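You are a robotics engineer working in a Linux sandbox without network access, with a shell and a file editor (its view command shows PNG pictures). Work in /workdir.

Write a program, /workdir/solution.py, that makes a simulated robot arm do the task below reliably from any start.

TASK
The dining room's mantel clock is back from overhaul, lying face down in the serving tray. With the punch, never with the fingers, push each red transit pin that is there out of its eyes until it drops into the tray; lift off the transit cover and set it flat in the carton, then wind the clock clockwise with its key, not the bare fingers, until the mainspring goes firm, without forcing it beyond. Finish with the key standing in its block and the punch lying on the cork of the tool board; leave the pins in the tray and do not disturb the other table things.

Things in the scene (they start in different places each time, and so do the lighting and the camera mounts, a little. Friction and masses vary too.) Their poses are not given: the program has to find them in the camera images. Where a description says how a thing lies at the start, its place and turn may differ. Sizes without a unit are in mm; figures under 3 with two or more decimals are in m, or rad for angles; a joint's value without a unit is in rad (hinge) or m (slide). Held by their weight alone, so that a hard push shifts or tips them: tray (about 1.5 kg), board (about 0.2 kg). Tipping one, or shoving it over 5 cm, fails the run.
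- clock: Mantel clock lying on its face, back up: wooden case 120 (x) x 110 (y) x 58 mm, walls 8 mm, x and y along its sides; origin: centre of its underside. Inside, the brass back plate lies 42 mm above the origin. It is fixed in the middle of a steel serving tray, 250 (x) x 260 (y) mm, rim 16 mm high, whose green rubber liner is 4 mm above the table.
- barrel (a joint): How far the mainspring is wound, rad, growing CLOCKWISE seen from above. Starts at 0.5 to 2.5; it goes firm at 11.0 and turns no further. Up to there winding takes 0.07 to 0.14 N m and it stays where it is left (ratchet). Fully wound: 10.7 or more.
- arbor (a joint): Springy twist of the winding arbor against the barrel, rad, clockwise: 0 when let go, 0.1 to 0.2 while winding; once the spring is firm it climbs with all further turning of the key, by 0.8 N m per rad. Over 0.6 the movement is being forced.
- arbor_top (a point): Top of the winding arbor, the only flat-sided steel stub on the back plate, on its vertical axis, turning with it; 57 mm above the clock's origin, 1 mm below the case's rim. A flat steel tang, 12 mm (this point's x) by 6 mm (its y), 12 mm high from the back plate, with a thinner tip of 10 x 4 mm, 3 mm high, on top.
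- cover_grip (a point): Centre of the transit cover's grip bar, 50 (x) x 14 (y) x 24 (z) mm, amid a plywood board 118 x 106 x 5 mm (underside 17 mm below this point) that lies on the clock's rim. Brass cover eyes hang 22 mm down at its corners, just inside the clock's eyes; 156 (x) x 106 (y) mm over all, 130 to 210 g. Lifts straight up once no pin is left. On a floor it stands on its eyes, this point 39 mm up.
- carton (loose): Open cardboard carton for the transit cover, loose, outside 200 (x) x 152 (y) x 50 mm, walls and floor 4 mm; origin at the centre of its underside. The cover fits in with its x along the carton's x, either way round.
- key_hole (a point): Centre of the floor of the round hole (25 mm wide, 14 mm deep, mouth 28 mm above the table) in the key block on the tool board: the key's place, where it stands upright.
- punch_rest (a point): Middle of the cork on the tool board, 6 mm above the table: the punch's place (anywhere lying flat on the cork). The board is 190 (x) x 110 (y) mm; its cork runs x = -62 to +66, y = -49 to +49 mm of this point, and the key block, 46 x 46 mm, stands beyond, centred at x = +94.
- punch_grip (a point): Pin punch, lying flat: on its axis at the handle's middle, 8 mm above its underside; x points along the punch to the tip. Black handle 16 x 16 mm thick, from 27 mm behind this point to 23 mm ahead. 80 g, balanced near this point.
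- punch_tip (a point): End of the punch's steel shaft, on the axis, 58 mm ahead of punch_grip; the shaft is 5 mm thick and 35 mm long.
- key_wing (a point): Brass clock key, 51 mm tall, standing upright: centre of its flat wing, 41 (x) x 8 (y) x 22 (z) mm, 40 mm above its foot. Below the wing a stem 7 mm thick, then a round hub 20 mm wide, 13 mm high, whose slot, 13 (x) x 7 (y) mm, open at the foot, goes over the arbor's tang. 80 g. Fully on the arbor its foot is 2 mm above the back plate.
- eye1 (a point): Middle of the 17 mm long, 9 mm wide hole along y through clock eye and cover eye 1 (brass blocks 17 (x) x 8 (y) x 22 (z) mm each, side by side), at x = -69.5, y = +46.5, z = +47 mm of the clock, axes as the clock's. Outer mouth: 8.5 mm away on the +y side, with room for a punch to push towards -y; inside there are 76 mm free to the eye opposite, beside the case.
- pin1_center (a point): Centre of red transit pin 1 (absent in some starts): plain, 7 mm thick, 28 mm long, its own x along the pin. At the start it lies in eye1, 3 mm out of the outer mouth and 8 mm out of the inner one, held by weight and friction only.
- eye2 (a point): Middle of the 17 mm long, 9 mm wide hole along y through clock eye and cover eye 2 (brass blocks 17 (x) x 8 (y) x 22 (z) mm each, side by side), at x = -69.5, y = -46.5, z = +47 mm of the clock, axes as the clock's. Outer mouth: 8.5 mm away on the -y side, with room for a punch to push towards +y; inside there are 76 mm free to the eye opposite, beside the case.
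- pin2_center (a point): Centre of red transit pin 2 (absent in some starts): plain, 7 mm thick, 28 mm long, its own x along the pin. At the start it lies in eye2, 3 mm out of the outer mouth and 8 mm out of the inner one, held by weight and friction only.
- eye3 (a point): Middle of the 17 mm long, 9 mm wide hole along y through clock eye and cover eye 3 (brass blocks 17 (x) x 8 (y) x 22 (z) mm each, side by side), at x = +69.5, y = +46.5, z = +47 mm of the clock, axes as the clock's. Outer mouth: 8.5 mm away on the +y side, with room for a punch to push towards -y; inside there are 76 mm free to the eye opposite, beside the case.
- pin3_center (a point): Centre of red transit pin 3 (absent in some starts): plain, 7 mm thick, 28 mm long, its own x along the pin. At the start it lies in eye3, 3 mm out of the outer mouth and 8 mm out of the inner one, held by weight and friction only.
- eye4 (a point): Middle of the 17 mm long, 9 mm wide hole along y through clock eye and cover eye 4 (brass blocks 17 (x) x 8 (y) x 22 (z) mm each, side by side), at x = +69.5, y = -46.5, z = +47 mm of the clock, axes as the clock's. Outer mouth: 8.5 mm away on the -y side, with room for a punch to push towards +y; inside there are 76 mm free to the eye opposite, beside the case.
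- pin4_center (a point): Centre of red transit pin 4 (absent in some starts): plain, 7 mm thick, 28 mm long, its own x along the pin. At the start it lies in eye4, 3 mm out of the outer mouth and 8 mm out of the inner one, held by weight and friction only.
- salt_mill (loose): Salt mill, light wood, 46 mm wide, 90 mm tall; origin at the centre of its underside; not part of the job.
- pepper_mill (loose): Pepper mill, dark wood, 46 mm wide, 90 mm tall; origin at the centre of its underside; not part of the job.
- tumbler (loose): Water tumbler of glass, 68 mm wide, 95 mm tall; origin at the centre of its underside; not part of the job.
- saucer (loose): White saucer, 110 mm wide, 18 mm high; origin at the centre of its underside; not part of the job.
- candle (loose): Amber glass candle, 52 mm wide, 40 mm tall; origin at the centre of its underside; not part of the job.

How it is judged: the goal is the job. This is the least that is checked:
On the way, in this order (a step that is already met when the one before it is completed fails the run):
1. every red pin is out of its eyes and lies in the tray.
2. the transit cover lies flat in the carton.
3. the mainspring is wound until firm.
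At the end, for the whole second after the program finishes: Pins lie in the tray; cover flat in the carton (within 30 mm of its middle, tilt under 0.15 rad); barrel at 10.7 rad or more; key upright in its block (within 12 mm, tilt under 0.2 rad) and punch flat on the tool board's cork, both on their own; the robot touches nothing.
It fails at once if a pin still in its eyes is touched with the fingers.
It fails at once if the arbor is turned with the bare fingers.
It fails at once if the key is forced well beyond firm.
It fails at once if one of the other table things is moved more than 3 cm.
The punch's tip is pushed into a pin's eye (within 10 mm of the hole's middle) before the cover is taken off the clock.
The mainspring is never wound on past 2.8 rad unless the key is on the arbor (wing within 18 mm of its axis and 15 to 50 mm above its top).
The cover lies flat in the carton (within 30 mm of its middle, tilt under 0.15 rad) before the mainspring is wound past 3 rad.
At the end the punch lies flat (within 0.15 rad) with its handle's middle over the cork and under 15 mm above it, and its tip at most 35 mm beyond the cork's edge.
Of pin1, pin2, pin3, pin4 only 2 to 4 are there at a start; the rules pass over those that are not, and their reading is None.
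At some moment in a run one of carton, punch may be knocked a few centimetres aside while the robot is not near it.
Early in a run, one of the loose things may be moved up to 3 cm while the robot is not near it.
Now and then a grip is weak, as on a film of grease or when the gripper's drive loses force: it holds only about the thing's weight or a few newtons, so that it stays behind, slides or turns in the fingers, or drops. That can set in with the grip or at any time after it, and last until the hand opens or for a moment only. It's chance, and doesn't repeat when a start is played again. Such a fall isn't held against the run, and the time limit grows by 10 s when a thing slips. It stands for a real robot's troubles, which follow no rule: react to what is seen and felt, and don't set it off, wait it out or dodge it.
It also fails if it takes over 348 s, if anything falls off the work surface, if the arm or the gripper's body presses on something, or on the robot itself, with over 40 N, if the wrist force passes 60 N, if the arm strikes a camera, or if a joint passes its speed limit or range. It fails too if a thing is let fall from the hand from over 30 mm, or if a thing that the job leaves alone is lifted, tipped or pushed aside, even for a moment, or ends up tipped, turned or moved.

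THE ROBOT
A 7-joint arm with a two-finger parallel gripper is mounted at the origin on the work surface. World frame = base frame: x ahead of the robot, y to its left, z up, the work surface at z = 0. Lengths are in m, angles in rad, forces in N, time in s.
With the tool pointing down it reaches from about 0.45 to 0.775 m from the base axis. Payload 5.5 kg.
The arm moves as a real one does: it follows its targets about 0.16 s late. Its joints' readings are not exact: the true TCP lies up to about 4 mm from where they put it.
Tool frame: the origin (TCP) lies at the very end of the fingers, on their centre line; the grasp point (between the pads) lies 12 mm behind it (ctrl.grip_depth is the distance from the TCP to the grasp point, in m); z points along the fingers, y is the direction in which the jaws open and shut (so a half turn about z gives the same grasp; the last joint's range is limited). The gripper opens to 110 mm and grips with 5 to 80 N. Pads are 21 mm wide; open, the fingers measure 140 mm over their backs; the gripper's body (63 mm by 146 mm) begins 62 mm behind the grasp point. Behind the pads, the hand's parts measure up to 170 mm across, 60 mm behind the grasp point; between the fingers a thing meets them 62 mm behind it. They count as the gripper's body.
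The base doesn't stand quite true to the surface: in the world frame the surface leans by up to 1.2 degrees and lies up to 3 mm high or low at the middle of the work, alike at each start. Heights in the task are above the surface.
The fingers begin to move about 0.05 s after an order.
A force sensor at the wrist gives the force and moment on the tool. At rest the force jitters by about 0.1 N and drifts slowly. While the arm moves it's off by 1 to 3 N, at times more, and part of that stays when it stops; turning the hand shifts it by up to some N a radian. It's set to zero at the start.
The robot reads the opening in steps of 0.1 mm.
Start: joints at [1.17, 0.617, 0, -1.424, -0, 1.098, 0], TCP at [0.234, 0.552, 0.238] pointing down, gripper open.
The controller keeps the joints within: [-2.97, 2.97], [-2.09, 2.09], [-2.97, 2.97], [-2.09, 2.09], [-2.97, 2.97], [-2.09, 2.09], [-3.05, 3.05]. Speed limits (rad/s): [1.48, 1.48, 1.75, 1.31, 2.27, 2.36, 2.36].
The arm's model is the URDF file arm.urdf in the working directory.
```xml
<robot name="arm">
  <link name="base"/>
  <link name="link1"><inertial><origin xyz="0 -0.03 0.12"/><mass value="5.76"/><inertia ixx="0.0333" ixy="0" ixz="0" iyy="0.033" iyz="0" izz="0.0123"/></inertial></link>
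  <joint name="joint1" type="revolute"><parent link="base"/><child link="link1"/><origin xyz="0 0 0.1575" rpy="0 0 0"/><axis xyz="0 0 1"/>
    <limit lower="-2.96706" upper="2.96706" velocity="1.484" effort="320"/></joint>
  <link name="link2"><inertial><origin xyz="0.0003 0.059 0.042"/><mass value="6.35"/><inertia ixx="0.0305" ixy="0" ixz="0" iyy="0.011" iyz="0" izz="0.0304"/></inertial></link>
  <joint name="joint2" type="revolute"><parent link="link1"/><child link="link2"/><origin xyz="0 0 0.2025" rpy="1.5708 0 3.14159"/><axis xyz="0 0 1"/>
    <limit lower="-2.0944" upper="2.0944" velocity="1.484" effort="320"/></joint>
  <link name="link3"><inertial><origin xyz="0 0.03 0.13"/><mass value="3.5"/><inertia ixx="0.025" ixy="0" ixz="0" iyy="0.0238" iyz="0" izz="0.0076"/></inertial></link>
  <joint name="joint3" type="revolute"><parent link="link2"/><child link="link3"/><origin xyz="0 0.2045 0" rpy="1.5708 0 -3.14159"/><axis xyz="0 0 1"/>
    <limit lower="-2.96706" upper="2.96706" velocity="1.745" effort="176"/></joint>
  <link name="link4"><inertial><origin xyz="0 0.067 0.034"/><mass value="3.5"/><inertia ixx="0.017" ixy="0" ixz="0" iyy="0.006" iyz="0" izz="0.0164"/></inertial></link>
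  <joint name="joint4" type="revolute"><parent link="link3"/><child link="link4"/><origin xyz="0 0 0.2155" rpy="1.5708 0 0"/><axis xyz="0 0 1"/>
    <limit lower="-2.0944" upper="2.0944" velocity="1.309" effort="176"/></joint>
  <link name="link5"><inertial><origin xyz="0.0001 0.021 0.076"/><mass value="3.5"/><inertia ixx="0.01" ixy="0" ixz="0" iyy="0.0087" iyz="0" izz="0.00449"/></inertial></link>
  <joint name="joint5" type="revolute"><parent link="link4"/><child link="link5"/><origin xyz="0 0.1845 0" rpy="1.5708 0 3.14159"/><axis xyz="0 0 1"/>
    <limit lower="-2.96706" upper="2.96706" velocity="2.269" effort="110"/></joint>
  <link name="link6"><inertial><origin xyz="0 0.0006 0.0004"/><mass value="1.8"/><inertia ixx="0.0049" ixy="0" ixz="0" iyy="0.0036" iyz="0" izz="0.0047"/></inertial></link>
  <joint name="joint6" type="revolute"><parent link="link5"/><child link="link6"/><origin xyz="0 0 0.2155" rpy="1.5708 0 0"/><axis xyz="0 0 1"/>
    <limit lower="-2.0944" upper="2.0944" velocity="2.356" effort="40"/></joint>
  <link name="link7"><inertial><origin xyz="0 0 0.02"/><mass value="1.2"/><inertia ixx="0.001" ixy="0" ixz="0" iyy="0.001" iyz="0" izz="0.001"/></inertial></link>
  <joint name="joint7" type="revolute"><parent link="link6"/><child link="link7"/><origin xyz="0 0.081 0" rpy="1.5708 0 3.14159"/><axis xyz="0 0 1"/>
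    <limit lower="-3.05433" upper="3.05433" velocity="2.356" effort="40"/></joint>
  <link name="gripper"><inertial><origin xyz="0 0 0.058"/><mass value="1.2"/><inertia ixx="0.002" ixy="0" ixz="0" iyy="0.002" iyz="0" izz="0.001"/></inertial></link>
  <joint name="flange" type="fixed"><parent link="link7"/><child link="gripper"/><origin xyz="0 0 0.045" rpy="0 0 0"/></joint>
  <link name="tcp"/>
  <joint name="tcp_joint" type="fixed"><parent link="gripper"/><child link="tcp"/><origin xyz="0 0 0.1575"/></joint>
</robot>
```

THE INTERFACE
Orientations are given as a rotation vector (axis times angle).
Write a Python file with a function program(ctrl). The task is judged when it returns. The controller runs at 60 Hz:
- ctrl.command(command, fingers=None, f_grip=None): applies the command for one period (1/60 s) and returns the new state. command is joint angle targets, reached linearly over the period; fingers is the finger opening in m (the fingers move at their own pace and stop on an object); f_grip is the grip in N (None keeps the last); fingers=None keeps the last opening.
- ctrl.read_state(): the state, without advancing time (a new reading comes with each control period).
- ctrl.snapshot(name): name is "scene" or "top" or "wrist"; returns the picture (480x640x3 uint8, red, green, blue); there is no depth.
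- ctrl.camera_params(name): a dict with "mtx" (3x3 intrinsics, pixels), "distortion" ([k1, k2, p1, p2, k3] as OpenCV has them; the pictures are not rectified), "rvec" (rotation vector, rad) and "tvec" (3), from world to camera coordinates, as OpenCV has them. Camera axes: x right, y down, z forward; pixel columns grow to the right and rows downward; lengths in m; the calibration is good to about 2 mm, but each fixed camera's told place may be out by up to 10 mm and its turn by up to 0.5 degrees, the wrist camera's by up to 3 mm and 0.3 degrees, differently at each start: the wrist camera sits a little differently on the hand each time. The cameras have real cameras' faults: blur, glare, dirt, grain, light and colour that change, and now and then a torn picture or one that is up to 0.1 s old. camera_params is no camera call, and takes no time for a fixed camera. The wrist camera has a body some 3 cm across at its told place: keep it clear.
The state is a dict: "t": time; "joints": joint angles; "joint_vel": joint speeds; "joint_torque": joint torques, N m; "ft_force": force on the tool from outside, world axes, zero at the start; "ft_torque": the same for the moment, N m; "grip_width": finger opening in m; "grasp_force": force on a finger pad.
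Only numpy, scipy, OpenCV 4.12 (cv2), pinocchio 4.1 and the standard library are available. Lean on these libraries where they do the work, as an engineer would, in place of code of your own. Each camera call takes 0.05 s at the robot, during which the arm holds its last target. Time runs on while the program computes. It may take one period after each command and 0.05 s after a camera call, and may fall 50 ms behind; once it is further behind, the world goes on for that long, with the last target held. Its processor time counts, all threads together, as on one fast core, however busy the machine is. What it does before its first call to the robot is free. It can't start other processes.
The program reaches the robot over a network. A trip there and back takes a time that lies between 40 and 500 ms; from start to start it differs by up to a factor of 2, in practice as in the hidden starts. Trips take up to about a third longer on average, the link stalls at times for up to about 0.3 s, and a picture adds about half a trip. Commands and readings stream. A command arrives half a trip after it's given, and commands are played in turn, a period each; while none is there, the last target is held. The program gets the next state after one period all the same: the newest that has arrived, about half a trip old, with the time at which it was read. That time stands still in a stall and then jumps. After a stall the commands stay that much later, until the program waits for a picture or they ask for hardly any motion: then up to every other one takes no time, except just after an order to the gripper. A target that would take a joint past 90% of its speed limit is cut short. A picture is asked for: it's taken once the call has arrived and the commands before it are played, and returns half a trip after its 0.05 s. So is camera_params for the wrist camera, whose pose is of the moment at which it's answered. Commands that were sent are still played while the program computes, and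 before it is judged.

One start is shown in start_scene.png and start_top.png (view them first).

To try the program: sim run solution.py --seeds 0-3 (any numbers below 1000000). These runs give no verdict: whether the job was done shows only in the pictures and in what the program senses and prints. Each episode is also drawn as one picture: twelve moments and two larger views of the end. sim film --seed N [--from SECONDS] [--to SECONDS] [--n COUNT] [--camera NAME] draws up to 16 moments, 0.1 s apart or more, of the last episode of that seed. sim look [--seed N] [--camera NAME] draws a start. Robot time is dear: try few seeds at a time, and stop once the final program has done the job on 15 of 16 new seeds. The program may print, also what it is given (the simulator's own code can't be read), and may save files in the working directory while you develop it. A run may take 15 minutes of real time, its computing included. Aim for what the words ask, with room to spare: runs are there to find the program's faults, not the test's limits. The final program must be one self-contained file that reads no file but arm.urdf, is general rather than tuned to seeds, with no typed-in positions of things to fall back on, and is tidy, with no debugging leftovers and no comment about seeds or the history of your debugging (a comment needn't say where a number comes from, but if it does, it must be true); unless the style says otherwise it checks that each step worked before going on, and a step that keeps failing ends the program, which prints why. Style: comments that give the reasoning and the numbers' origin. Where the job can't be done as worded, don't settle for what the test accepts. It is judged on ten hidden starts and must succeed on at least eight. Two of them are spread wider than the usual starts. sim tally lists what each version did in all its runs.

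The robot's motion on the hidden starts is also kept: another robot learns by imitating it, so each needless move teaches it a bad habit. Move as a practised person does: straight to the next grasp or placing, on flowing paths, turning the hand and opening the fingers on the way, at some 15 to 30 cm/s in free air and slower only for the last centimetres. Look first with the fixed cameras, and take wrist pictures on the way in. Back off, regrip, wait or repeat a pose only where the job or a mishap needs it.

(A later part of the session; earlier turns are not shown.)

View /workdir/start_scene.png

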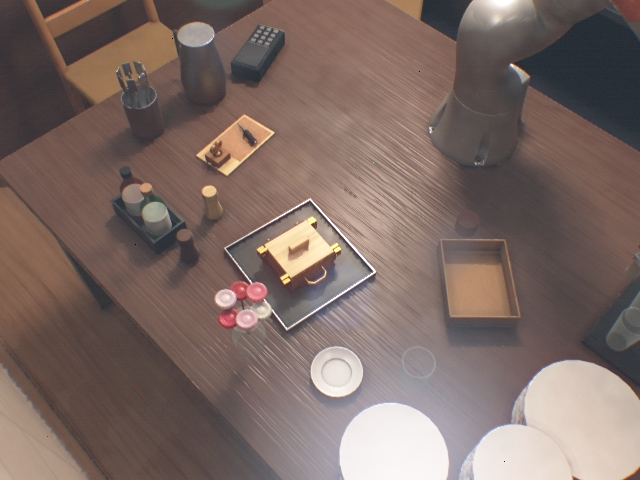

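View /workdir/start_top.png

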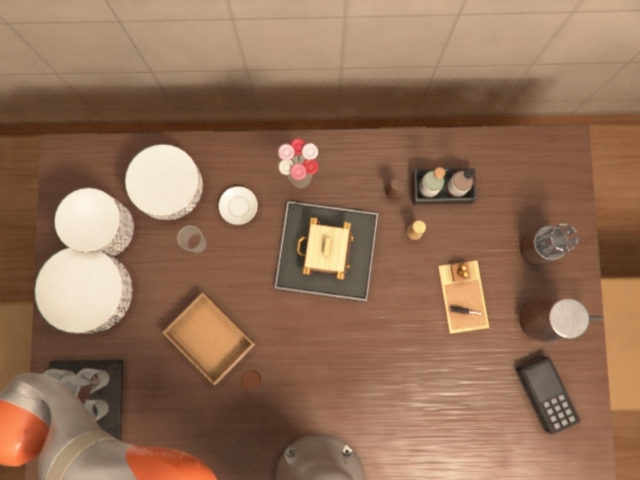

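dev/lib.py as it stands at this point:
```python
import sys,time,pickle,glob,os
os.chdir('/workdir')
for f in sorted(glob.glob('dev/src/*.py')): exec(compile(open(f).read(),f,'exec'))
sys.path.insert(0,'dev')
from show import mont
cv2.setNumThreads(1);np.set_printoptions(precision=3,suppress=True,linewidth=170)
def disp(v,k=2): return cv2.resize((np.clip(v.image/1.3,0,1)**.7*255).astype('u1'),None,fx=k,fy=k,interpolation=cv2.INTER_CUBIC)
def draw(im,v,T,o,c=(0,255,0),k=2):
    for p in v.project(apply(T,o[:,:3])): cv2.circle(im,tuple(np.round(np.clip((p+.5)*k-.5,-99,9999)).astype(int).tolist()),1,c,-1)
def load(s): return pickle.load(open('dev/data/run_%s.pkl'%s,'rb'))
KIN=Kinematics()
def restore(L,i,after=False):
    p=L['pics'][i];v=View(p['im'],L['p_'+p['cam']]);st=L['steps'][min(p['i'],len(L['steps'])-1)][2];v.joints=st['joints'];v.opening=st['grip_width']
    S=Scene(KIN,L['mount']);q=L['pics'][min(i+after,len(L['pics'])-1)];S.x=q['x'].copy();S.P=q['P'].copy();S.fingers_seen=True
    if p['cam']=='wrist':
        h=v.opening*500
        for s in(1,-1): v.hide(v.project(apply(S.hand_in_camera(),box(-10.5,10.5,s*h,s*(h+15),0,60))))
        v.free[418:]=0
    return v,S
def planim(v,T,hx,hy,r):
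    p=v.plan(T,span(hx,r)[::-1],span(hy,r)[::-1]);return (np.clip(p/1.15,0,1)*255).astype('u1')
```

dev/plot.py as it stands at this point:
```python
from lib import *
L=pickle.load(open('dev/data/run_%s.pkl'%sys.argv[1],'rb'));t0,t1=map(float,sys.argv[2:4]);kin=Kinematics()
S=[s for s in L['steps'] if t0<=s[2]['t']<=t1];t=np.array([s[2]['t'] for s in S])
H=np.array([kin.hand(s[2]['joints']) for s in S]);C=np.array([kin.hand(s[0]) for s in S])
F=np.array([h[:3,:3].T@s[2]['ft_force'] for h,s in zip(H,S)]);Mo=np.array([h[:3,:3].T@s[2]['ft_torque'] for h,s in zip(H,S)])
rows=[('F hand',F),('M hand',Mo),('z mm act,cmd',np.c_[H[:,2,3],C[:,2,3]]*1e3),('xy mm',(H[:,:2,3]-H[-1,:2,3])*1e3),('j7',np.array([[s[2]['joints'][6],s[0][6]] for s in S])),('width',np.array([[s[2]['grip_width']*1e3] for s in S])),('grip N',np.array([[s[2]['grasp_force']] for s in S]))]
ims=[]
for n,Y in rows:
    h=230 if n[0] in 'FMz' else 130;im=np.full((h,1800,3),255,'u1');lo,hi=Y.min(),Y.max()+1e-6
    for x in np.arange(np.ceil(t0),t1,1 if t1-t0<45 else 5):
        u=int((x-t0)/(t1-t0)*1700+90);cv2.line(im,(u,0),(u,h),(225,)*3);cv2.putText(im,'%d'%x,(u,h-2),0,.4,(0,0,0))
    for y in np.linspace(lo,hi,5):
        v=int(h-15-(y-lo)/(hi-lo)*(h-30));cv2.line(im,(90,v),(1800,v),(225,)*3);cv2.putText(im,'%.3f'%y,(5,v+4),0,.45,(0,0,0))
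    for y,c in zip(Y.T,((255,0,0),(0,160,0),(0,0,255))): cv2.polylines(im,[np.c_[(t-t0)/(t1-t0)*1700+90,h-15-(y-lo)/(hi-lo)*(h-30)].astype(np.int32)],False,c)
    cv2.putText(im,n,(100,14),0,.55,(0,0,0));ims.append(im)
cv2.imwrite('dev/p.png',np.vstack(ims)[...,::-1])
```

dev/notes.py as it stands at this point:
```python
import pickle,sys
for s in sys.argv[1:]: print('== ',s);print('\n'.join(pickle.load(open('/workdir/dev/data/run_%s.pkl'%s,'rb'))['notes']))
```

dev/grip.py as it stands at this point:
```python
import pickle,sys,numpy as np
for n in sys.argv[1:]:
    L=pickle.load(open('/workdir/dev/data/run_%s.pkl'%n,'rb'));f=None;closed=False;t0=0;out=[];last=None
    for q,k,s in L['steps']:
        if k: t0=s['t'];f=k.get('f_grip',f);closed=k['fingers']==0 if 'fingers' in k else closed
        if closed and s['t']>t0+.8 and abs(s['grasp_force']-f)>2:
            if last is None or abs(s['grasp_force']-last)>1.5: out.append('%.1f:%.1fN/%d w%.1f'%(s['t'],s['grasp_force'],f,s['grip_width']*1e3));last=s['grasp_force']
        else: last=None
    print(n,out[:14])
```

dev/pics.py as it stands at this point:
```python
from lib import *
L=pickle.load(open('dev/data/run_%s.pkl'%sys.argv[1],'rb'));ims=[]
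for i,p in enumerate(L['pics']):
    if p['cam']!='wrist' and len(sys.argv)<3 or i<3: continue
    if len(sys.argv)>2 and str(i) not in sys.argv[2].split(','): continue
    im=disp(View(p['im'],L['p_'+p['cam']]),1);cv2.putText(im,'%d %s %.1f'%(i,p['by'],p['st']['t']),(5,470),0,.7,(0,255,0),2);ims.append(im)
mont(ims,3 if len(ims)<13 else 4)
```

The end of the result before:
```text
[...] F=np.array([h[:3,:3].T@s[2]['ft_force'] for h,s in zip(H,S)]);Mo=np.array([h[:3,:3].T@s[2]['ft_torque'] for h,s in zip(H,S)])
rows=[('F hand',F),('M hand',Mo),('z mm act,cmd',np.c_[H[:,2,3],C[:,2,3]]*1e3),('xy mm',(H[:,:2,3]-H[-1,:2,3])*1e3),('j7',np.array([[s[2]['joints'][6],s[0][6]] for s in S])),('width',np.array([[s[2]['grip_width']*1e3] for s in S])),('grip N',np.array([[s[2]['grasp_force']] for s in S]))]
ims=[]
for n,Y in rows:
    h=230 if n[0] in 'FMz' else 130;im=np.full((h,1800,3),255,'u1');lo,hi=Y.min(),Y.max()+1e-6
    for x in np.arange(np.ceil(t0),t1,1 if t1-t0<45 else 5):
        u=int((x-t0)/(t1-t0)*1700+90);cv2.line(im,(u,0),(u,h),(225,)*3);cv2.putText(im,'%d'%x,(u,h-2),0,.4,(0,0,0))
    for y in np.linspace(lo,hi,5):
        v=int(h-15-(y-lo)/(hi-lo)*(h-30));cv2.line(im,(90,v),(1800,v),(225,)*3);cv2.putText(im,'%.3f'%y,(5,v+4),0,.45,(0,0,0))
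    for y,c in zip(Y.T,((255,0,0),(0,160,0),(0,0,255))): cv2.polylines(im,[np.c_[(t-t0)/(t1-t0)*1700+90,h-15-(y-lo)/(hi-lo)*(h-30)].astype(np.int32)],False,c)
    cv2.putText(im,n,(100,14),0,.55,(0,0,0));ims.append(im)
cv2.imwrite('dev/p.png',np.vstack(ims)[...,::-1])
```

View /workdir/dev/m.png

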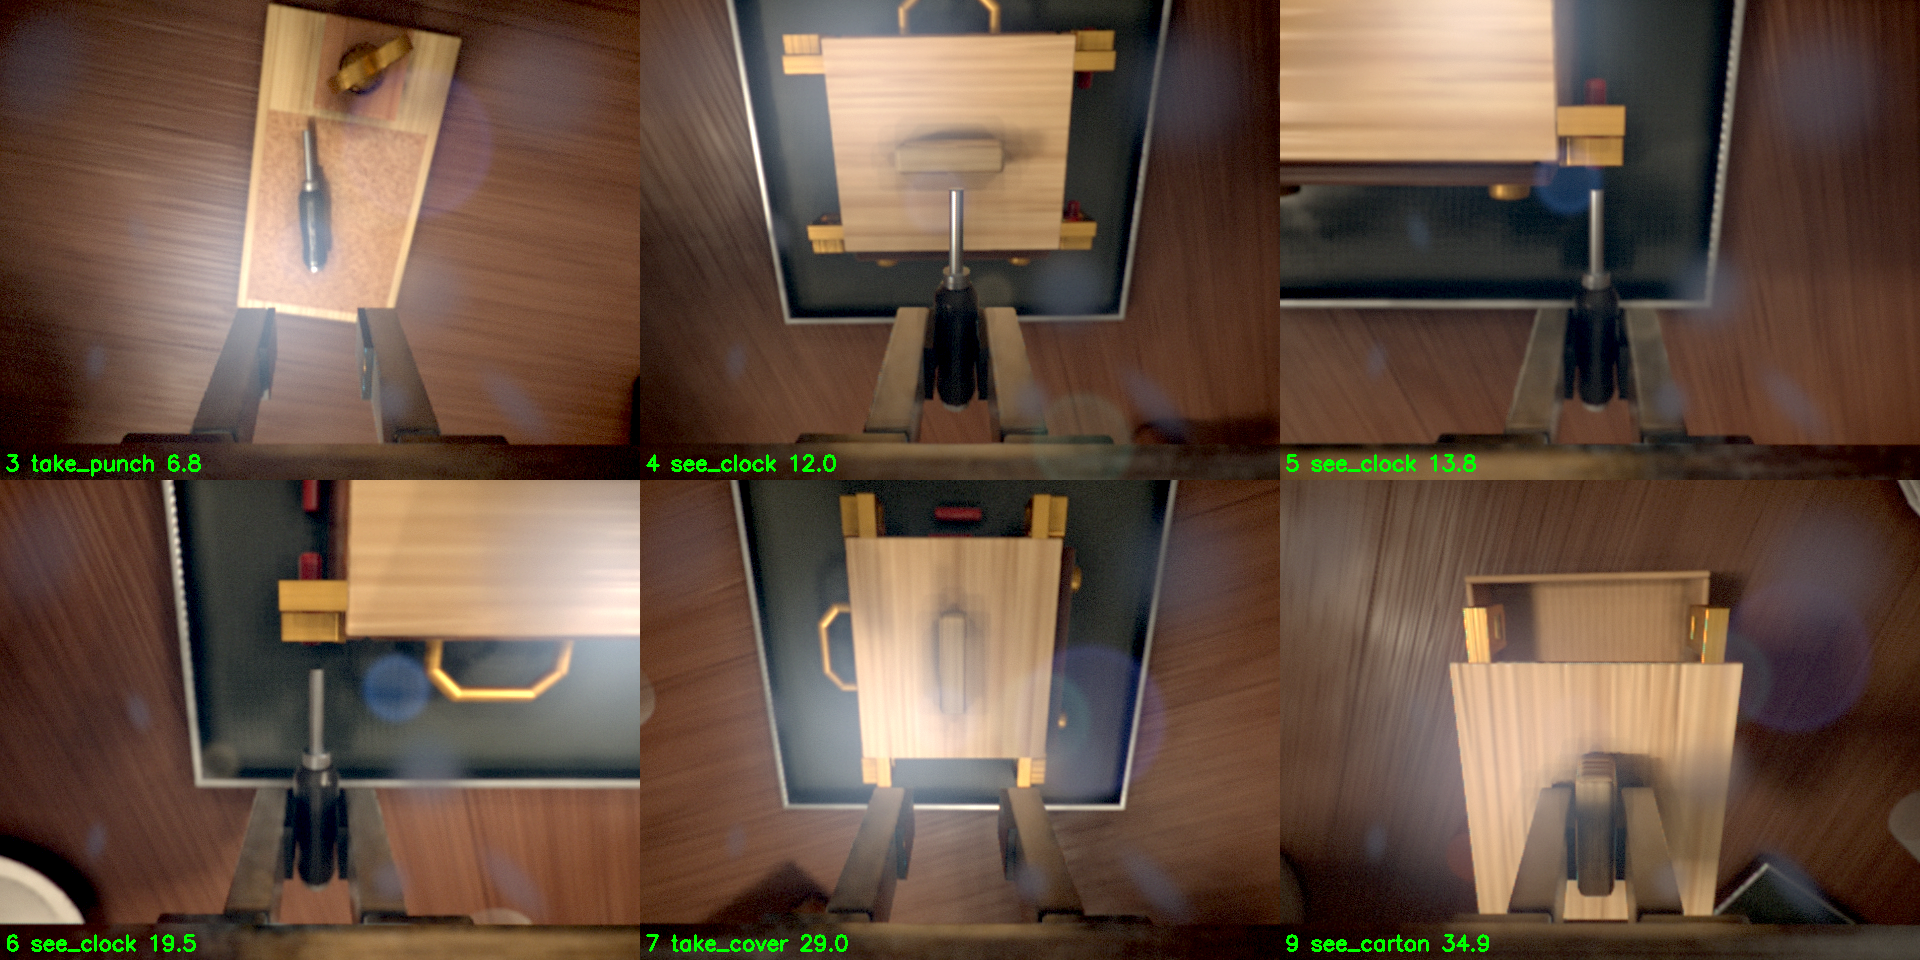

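```bash
cd /workdir/dev; cat > t.py <<'E'
from lib import *
L=load(18);v,S=restore(L,9);held=rigid(mm(0,0,-67))
for h in [box(-59, 59, -53, 53, 58, 63)] + [box(-78, 78, 38 * s, 46 * s, 36, 63) for s in (1, -1)]: v.hide(v.project(apply(S.hand_in_camera()@held,h)))
im=disp(v);draw(im,S.zoom(v),S.in_camera(v,'carton'),CARTON,(255,0,0));print(S.x[24:],S.x[14:24])
print(S.see(v,'carton',CARTON,.05,.3),S.x[24:],np.sqrt(np.diag(S.P))[24:]);draw(im,S.zoom(v),S.in_camera(v,'carton'),CARTON)
print(seen_from(S.pose('carton'),S.hand(L['steps'][-1][2]['joints'])),seen_from(S.pose('carton'),S.hand(L['steps'][-1][0])))
cv2.imwrite('dev/m.png',im[...,::-1])
E
python3 t.py; python3 plot.py 18 33 37; cd ..; sim film --seed 18 --from 35 --to 36.4 --n 6 --camera scene
```

View /workdir/dev/m.png

View /workdir/dev/p.png

```text
[0.324 0.32  0.007 1.923] [ 0.014  0.001  0.603  0.074  0.008  2.86   0.377 -0.288  0.005  0.04 ]
True [ 0.3    0.312 -0.001  1.949] [0.002 0.002 0.002 0.005]
[ 0.208 -0.704 59.59 ] [ 0.02  -0.039 41.741]
picture: /workdir/pics/part_3_18.png
```

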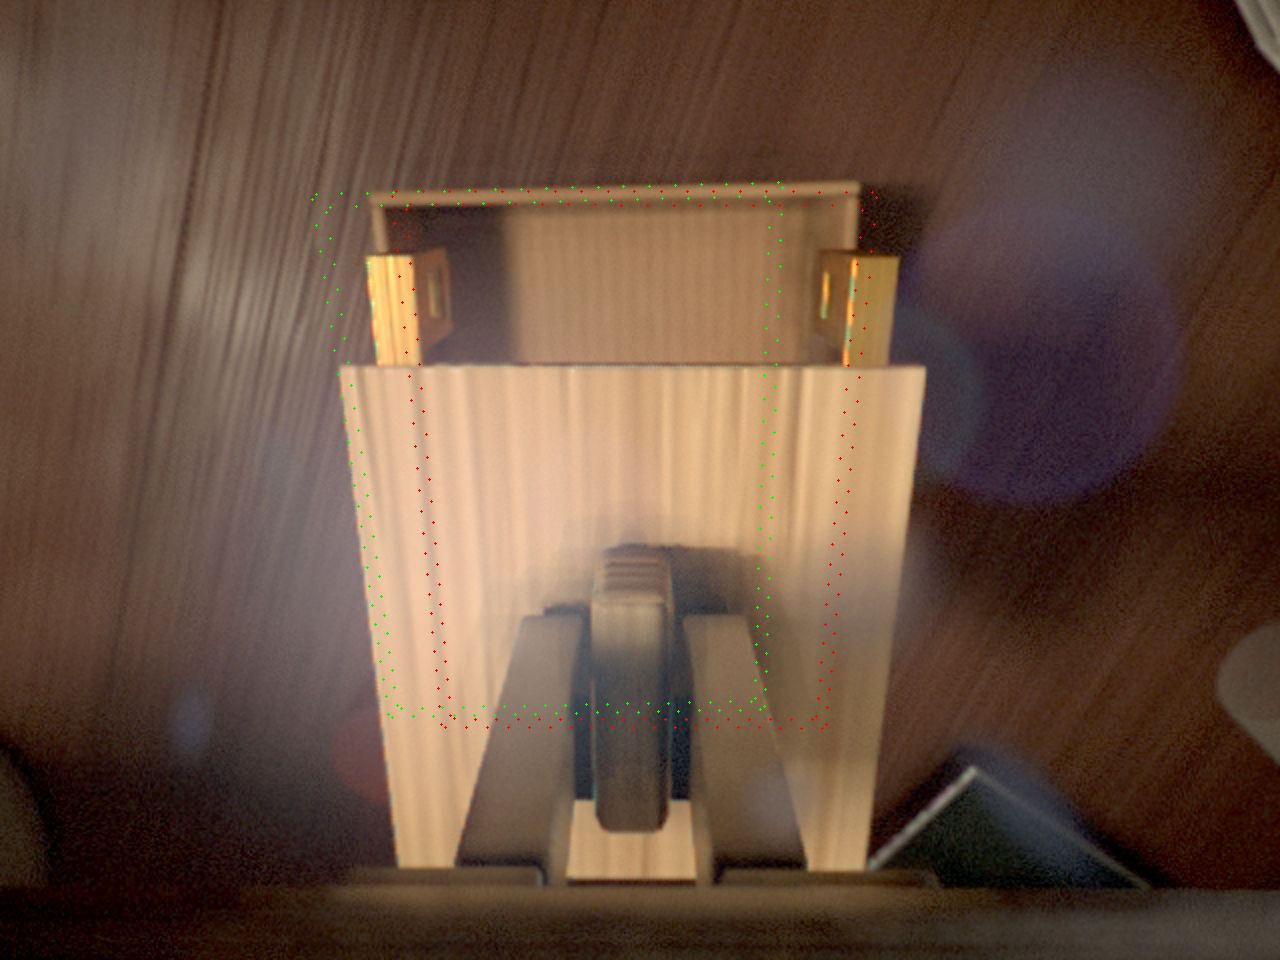

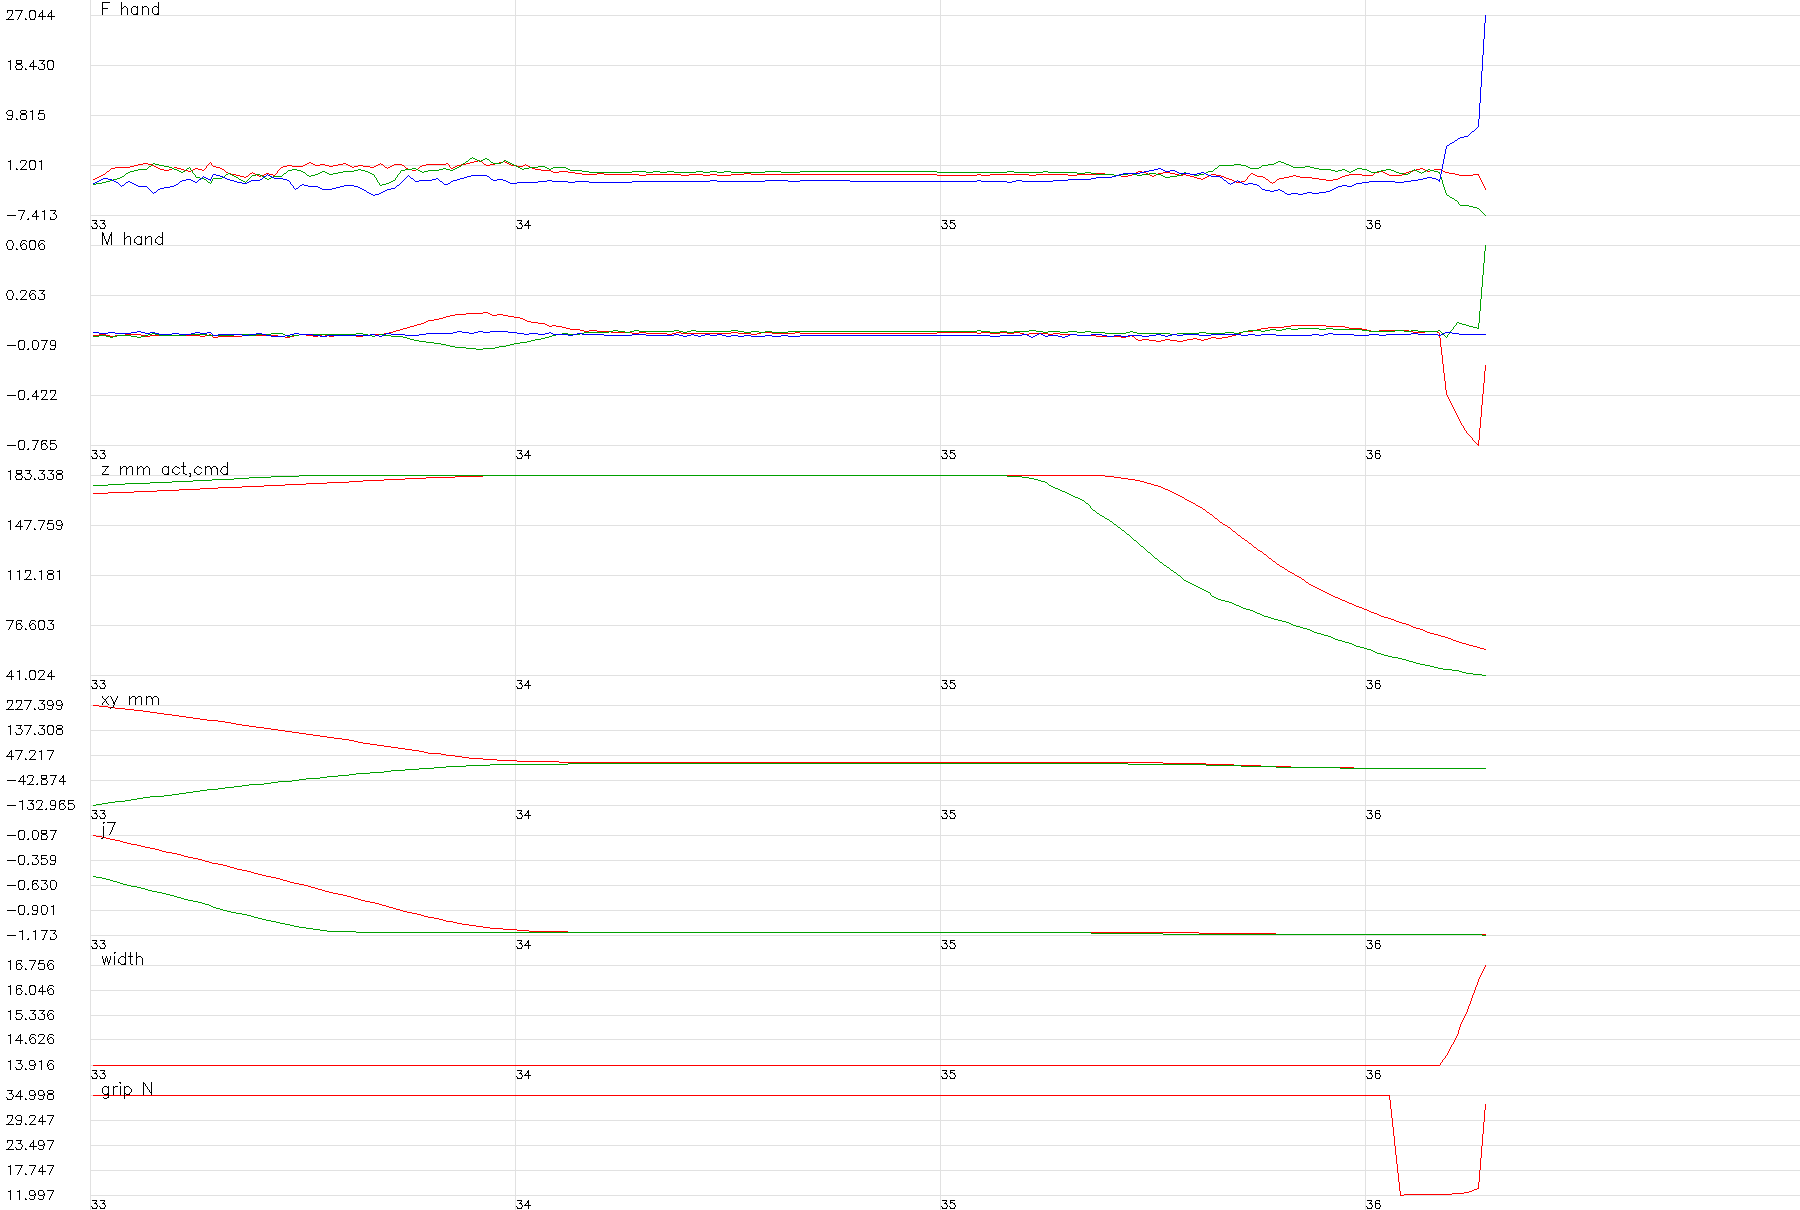

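```bash
cd /workdir/dev; python3 notes.py 21 | tail -32; python3 grip.py 21; python3 pics.py 21 $(python3 -c "
import pickle;n=len(pickle.load(open('data/run_21.pkl','rb'))['pics']);print(','.join(map(str,range(n-4,n))))"); python3 plot.py 21 52 69
```

View /workdir/dev/m.png

View /workdir/dev/p.png

```text
  39.9 lower 35 -> 0.000
  40.3 grasp 0.014 -> True
  43.4 carry_cover  -> True
  43.4 take_cover  -> True
  44.1 see carton 0.050 0.300 -> True
  44.1 see_carton  -> .
  46.0 lower 65 -> 0.000
  46.9 measure_cover 0.008 -> T[414.1 365.8 -21.8] yaw -0.692
  46.9 set_cover_down  -> T[414.1 365.8 -21.8] yaw -0.692
  46.9 in_carton  -> True
  46.9 uncover  -> None
  49.9 measure_wheel  -> ([ 0.0122 -0.0112], 0.060, 0.931)
  49.9 find_arbor  -> ([ 0.0122 -0.0112], [0.06 0.37 0.69 1.   1.32 1.63 1.94 2.26 2.57 2.89], [0.03 0.06 0.28 0.56 1.   0.47 0.26 0.14 0.06 0.03])
  49.9 see_arbor  -> True
         low share 0.61 of 126
  52.6 see board 0.015 0.050 -> True
  52.6 find_wing  -> (0.367, 0.652)
  54.2 lower 40 -> 0.000
  54.6 grasp 0.008 -> True
  57.3 take_key  -> True
  58.0 measure_slide 0 -> (5.200, 0.570)
         low share 0.68 of 53
  58.0 check_key  -> None
  58.0 measure_wheel  -> ([ 0.013  -0.0123], 0.060, 0.938)
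  58.0 find_arbor  -> ([ 0.013  -0.0123], [0.06 0.37 0.69 1.   1.32 1.63 1.94 2.26 2.57 2.89], [0.05 0.1  0.26 0.57 1.   0.65 0.36 0.21 0.1  0.06])
  58.0 see_arbor  -> True
  61.0 fit_key  -> None
  68.3 grasp 0.008 -> False
  68.3 regrip_key RAISED Failure("the key's wing is not between the fingers")
  68.3 wind RAISED Failure("the key's wing is not between the fingers")
  68.3 wind_clock RAISED Failure("the key's wing is not between the fingers")
  68.3 run RAISED Failure("the key's wing is not between the fingers")
21 []
```

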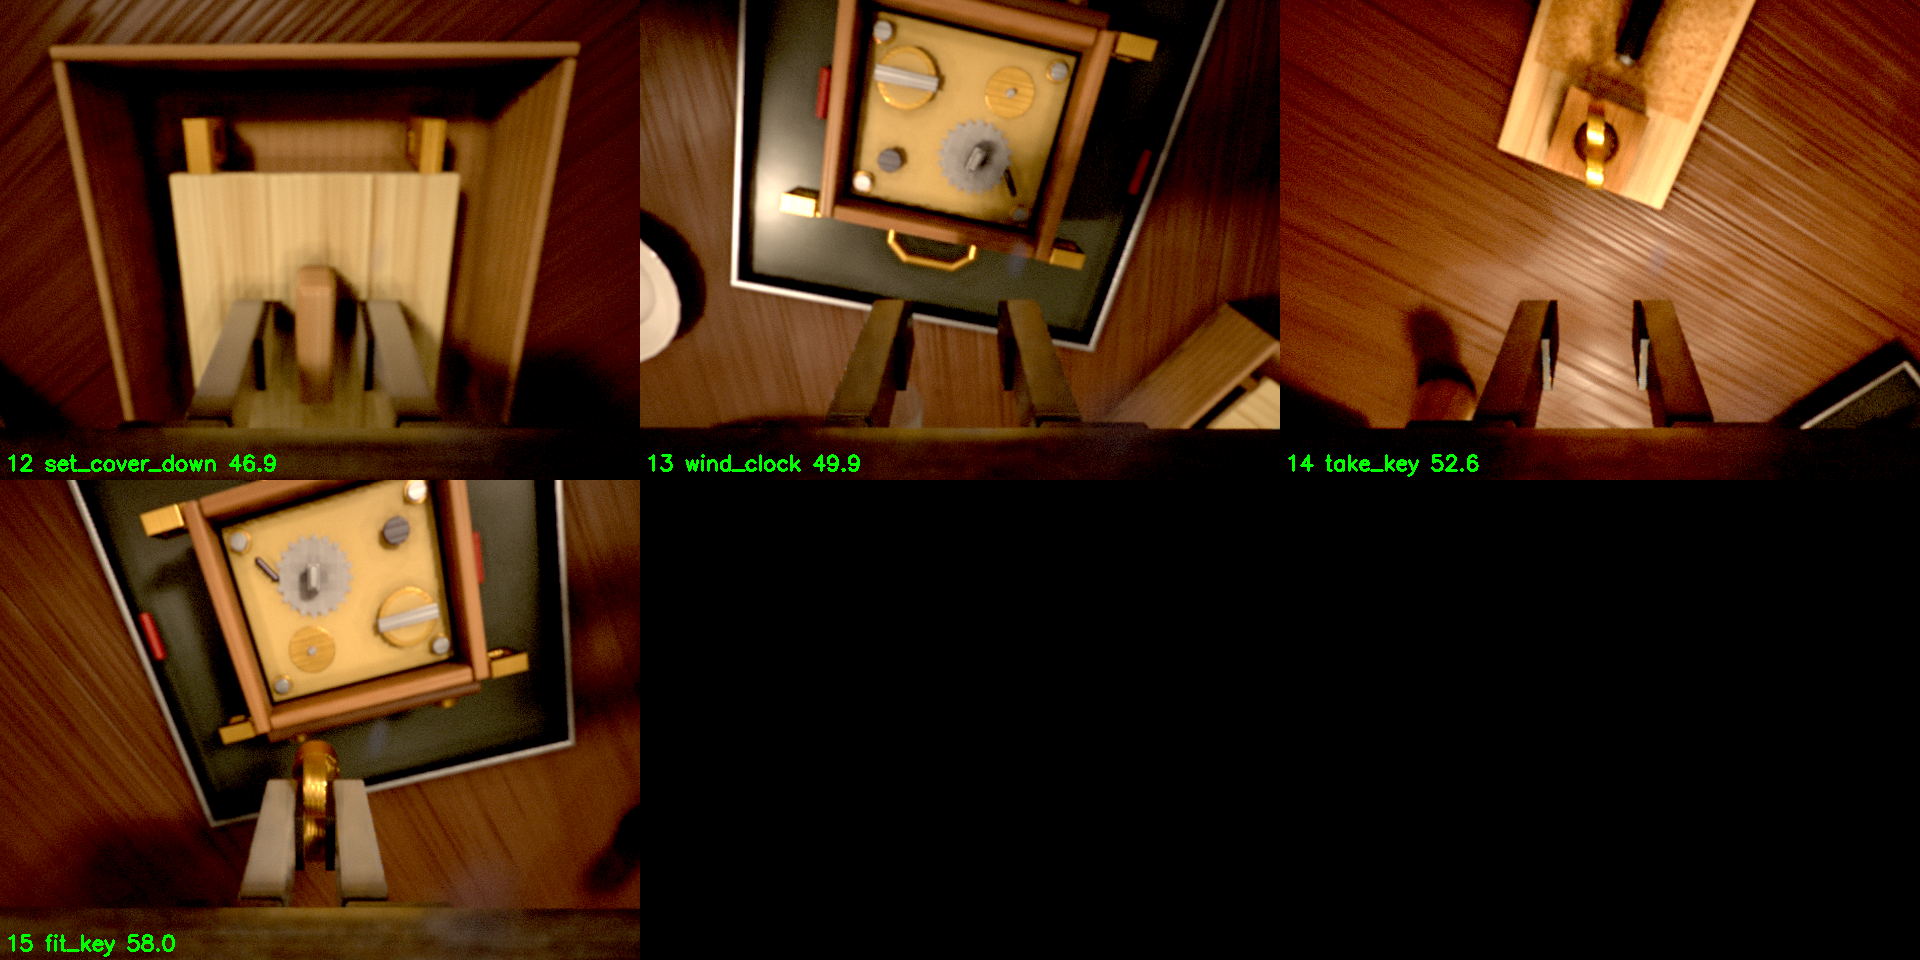

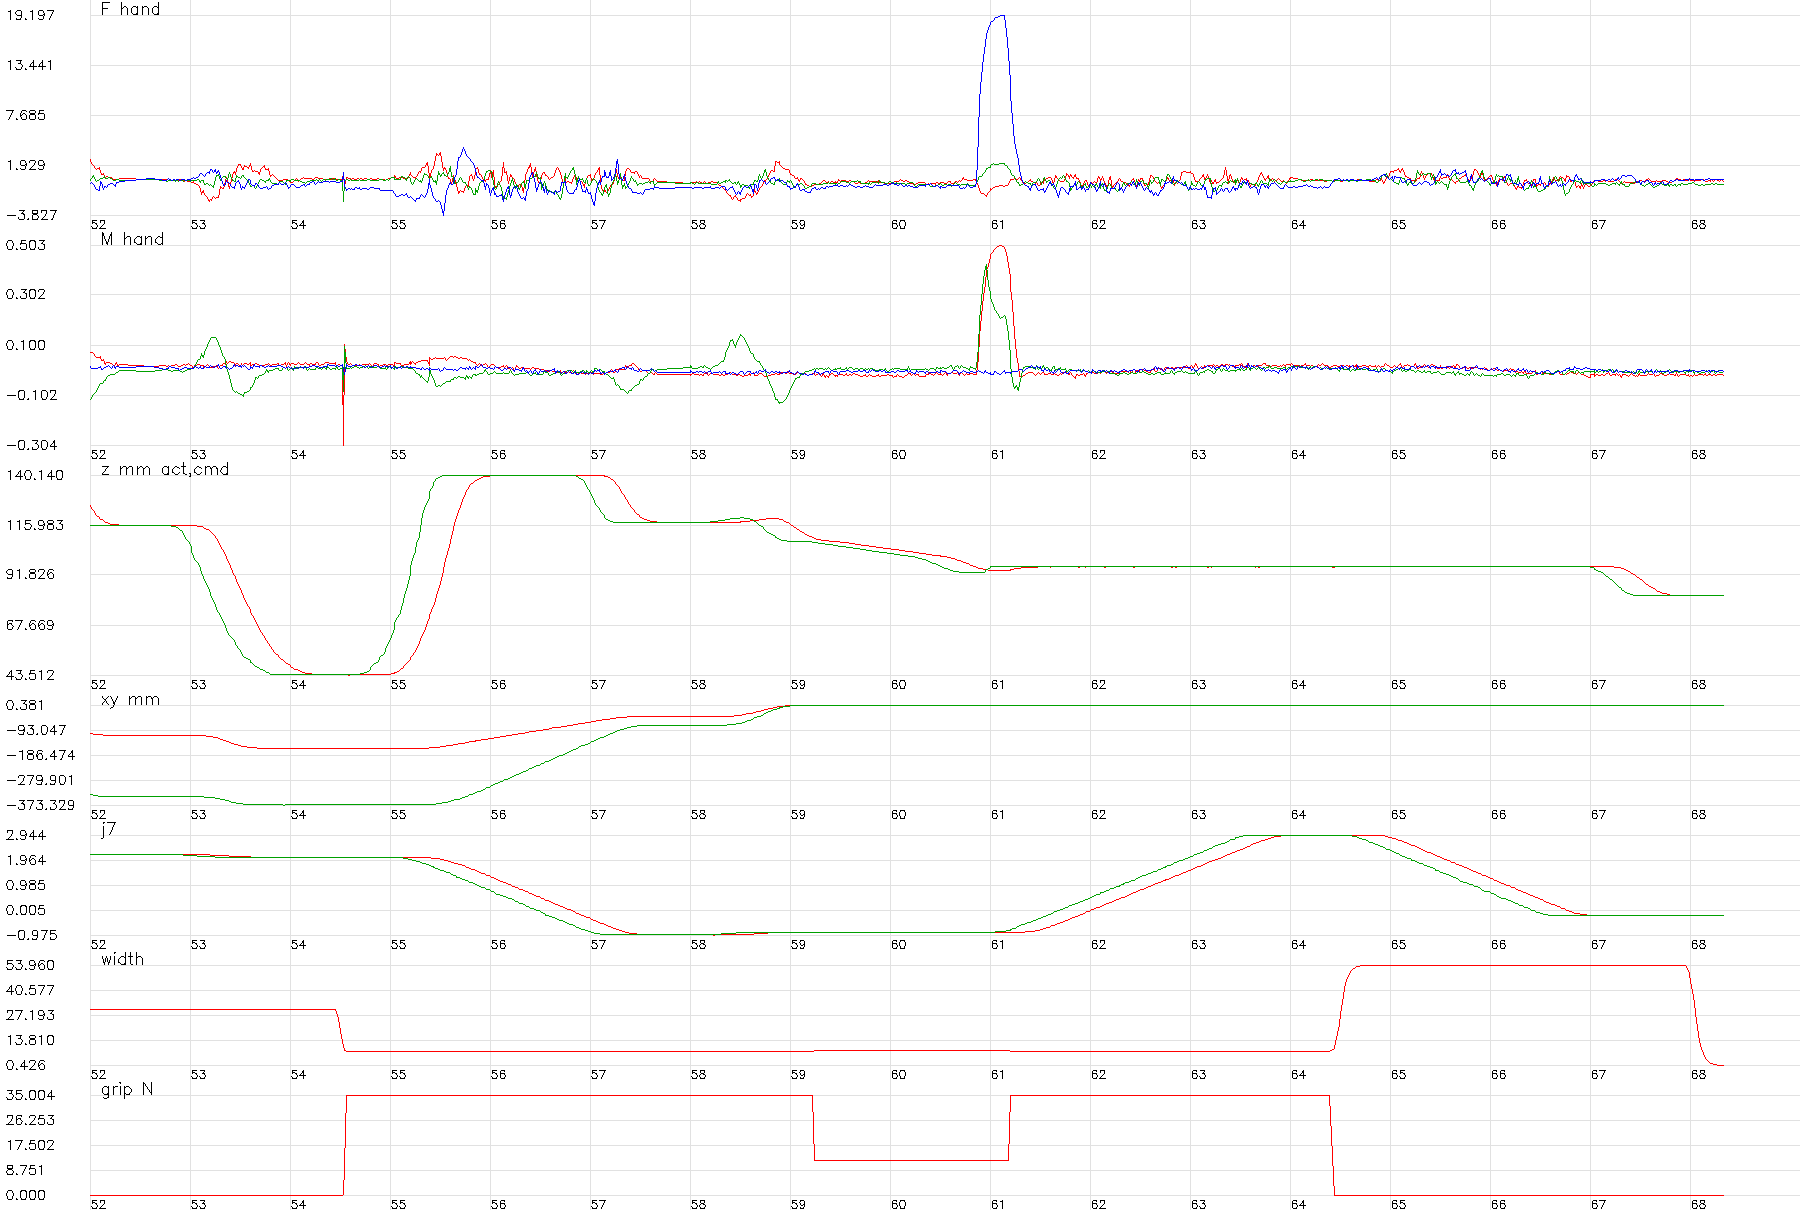

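```bash
cd /workdir/dev; cat > t.py <<'E'
from lib import *
ims=[]
for s in (21,22,9,11):
  L=load(s)
  for i,p in enumerate(L['pics']):
    if p['by']=='take_key':
        v,S=restore(L,i,True);z=S.zoom(v);im=disp(v,4);B=S.in_camera(v,'board');draw(im,z,B,np.vstack([BOARD,CORK,BLOCK]),k=4)
        K=at(B,*KEY_PLACE);near=span(.006,.0005);f,sc=match(z,K,WING_PATTERN,near,near,np.arange(0,np.pi,np.pi/60));print(s,f[:2,3]*1e3,yaw_of(f),sc)
        draw(im,z,at(K,yaw=yaw_of(f)),silhouette(z,at(K,yaw=yaw_of(f)),KEY_WING),(255,0,0),4)
        c=(z.project(K[:3,3])*4).astype(int);ims.append(im[max(0,c[1]-300):,c[0]-240:c[0]+240][:600])
    if p['by']=='fit_key':
        v,S=restore(L,i);z=S.zoom(v);im=disp(v,4);T=S.hand_in_camera()@rigid(mm(0,0,11))
        draw(im,z,T,silhouette(z,T,KEY_HUB),k=4);draw(im,z,T,silhouette(z,T,KEY_WING),(255,0,0),4)
        ims.append(im[950:1550,1040:1520])
mont(ims,4)
E
python3 t.py
```

View /workdir/dev/m.png

```text
21 [-2.5  1. ] 0.36651914291880916 0.6468441486358643
22 [0.5 0. ] 2.356194490192345 0.7170041799545288
9 [0.  1.5] 1.1519173063162573 0.5531918406486511
11 [ 0. -1.] 2.4085543677521746 0.725537896156311
```

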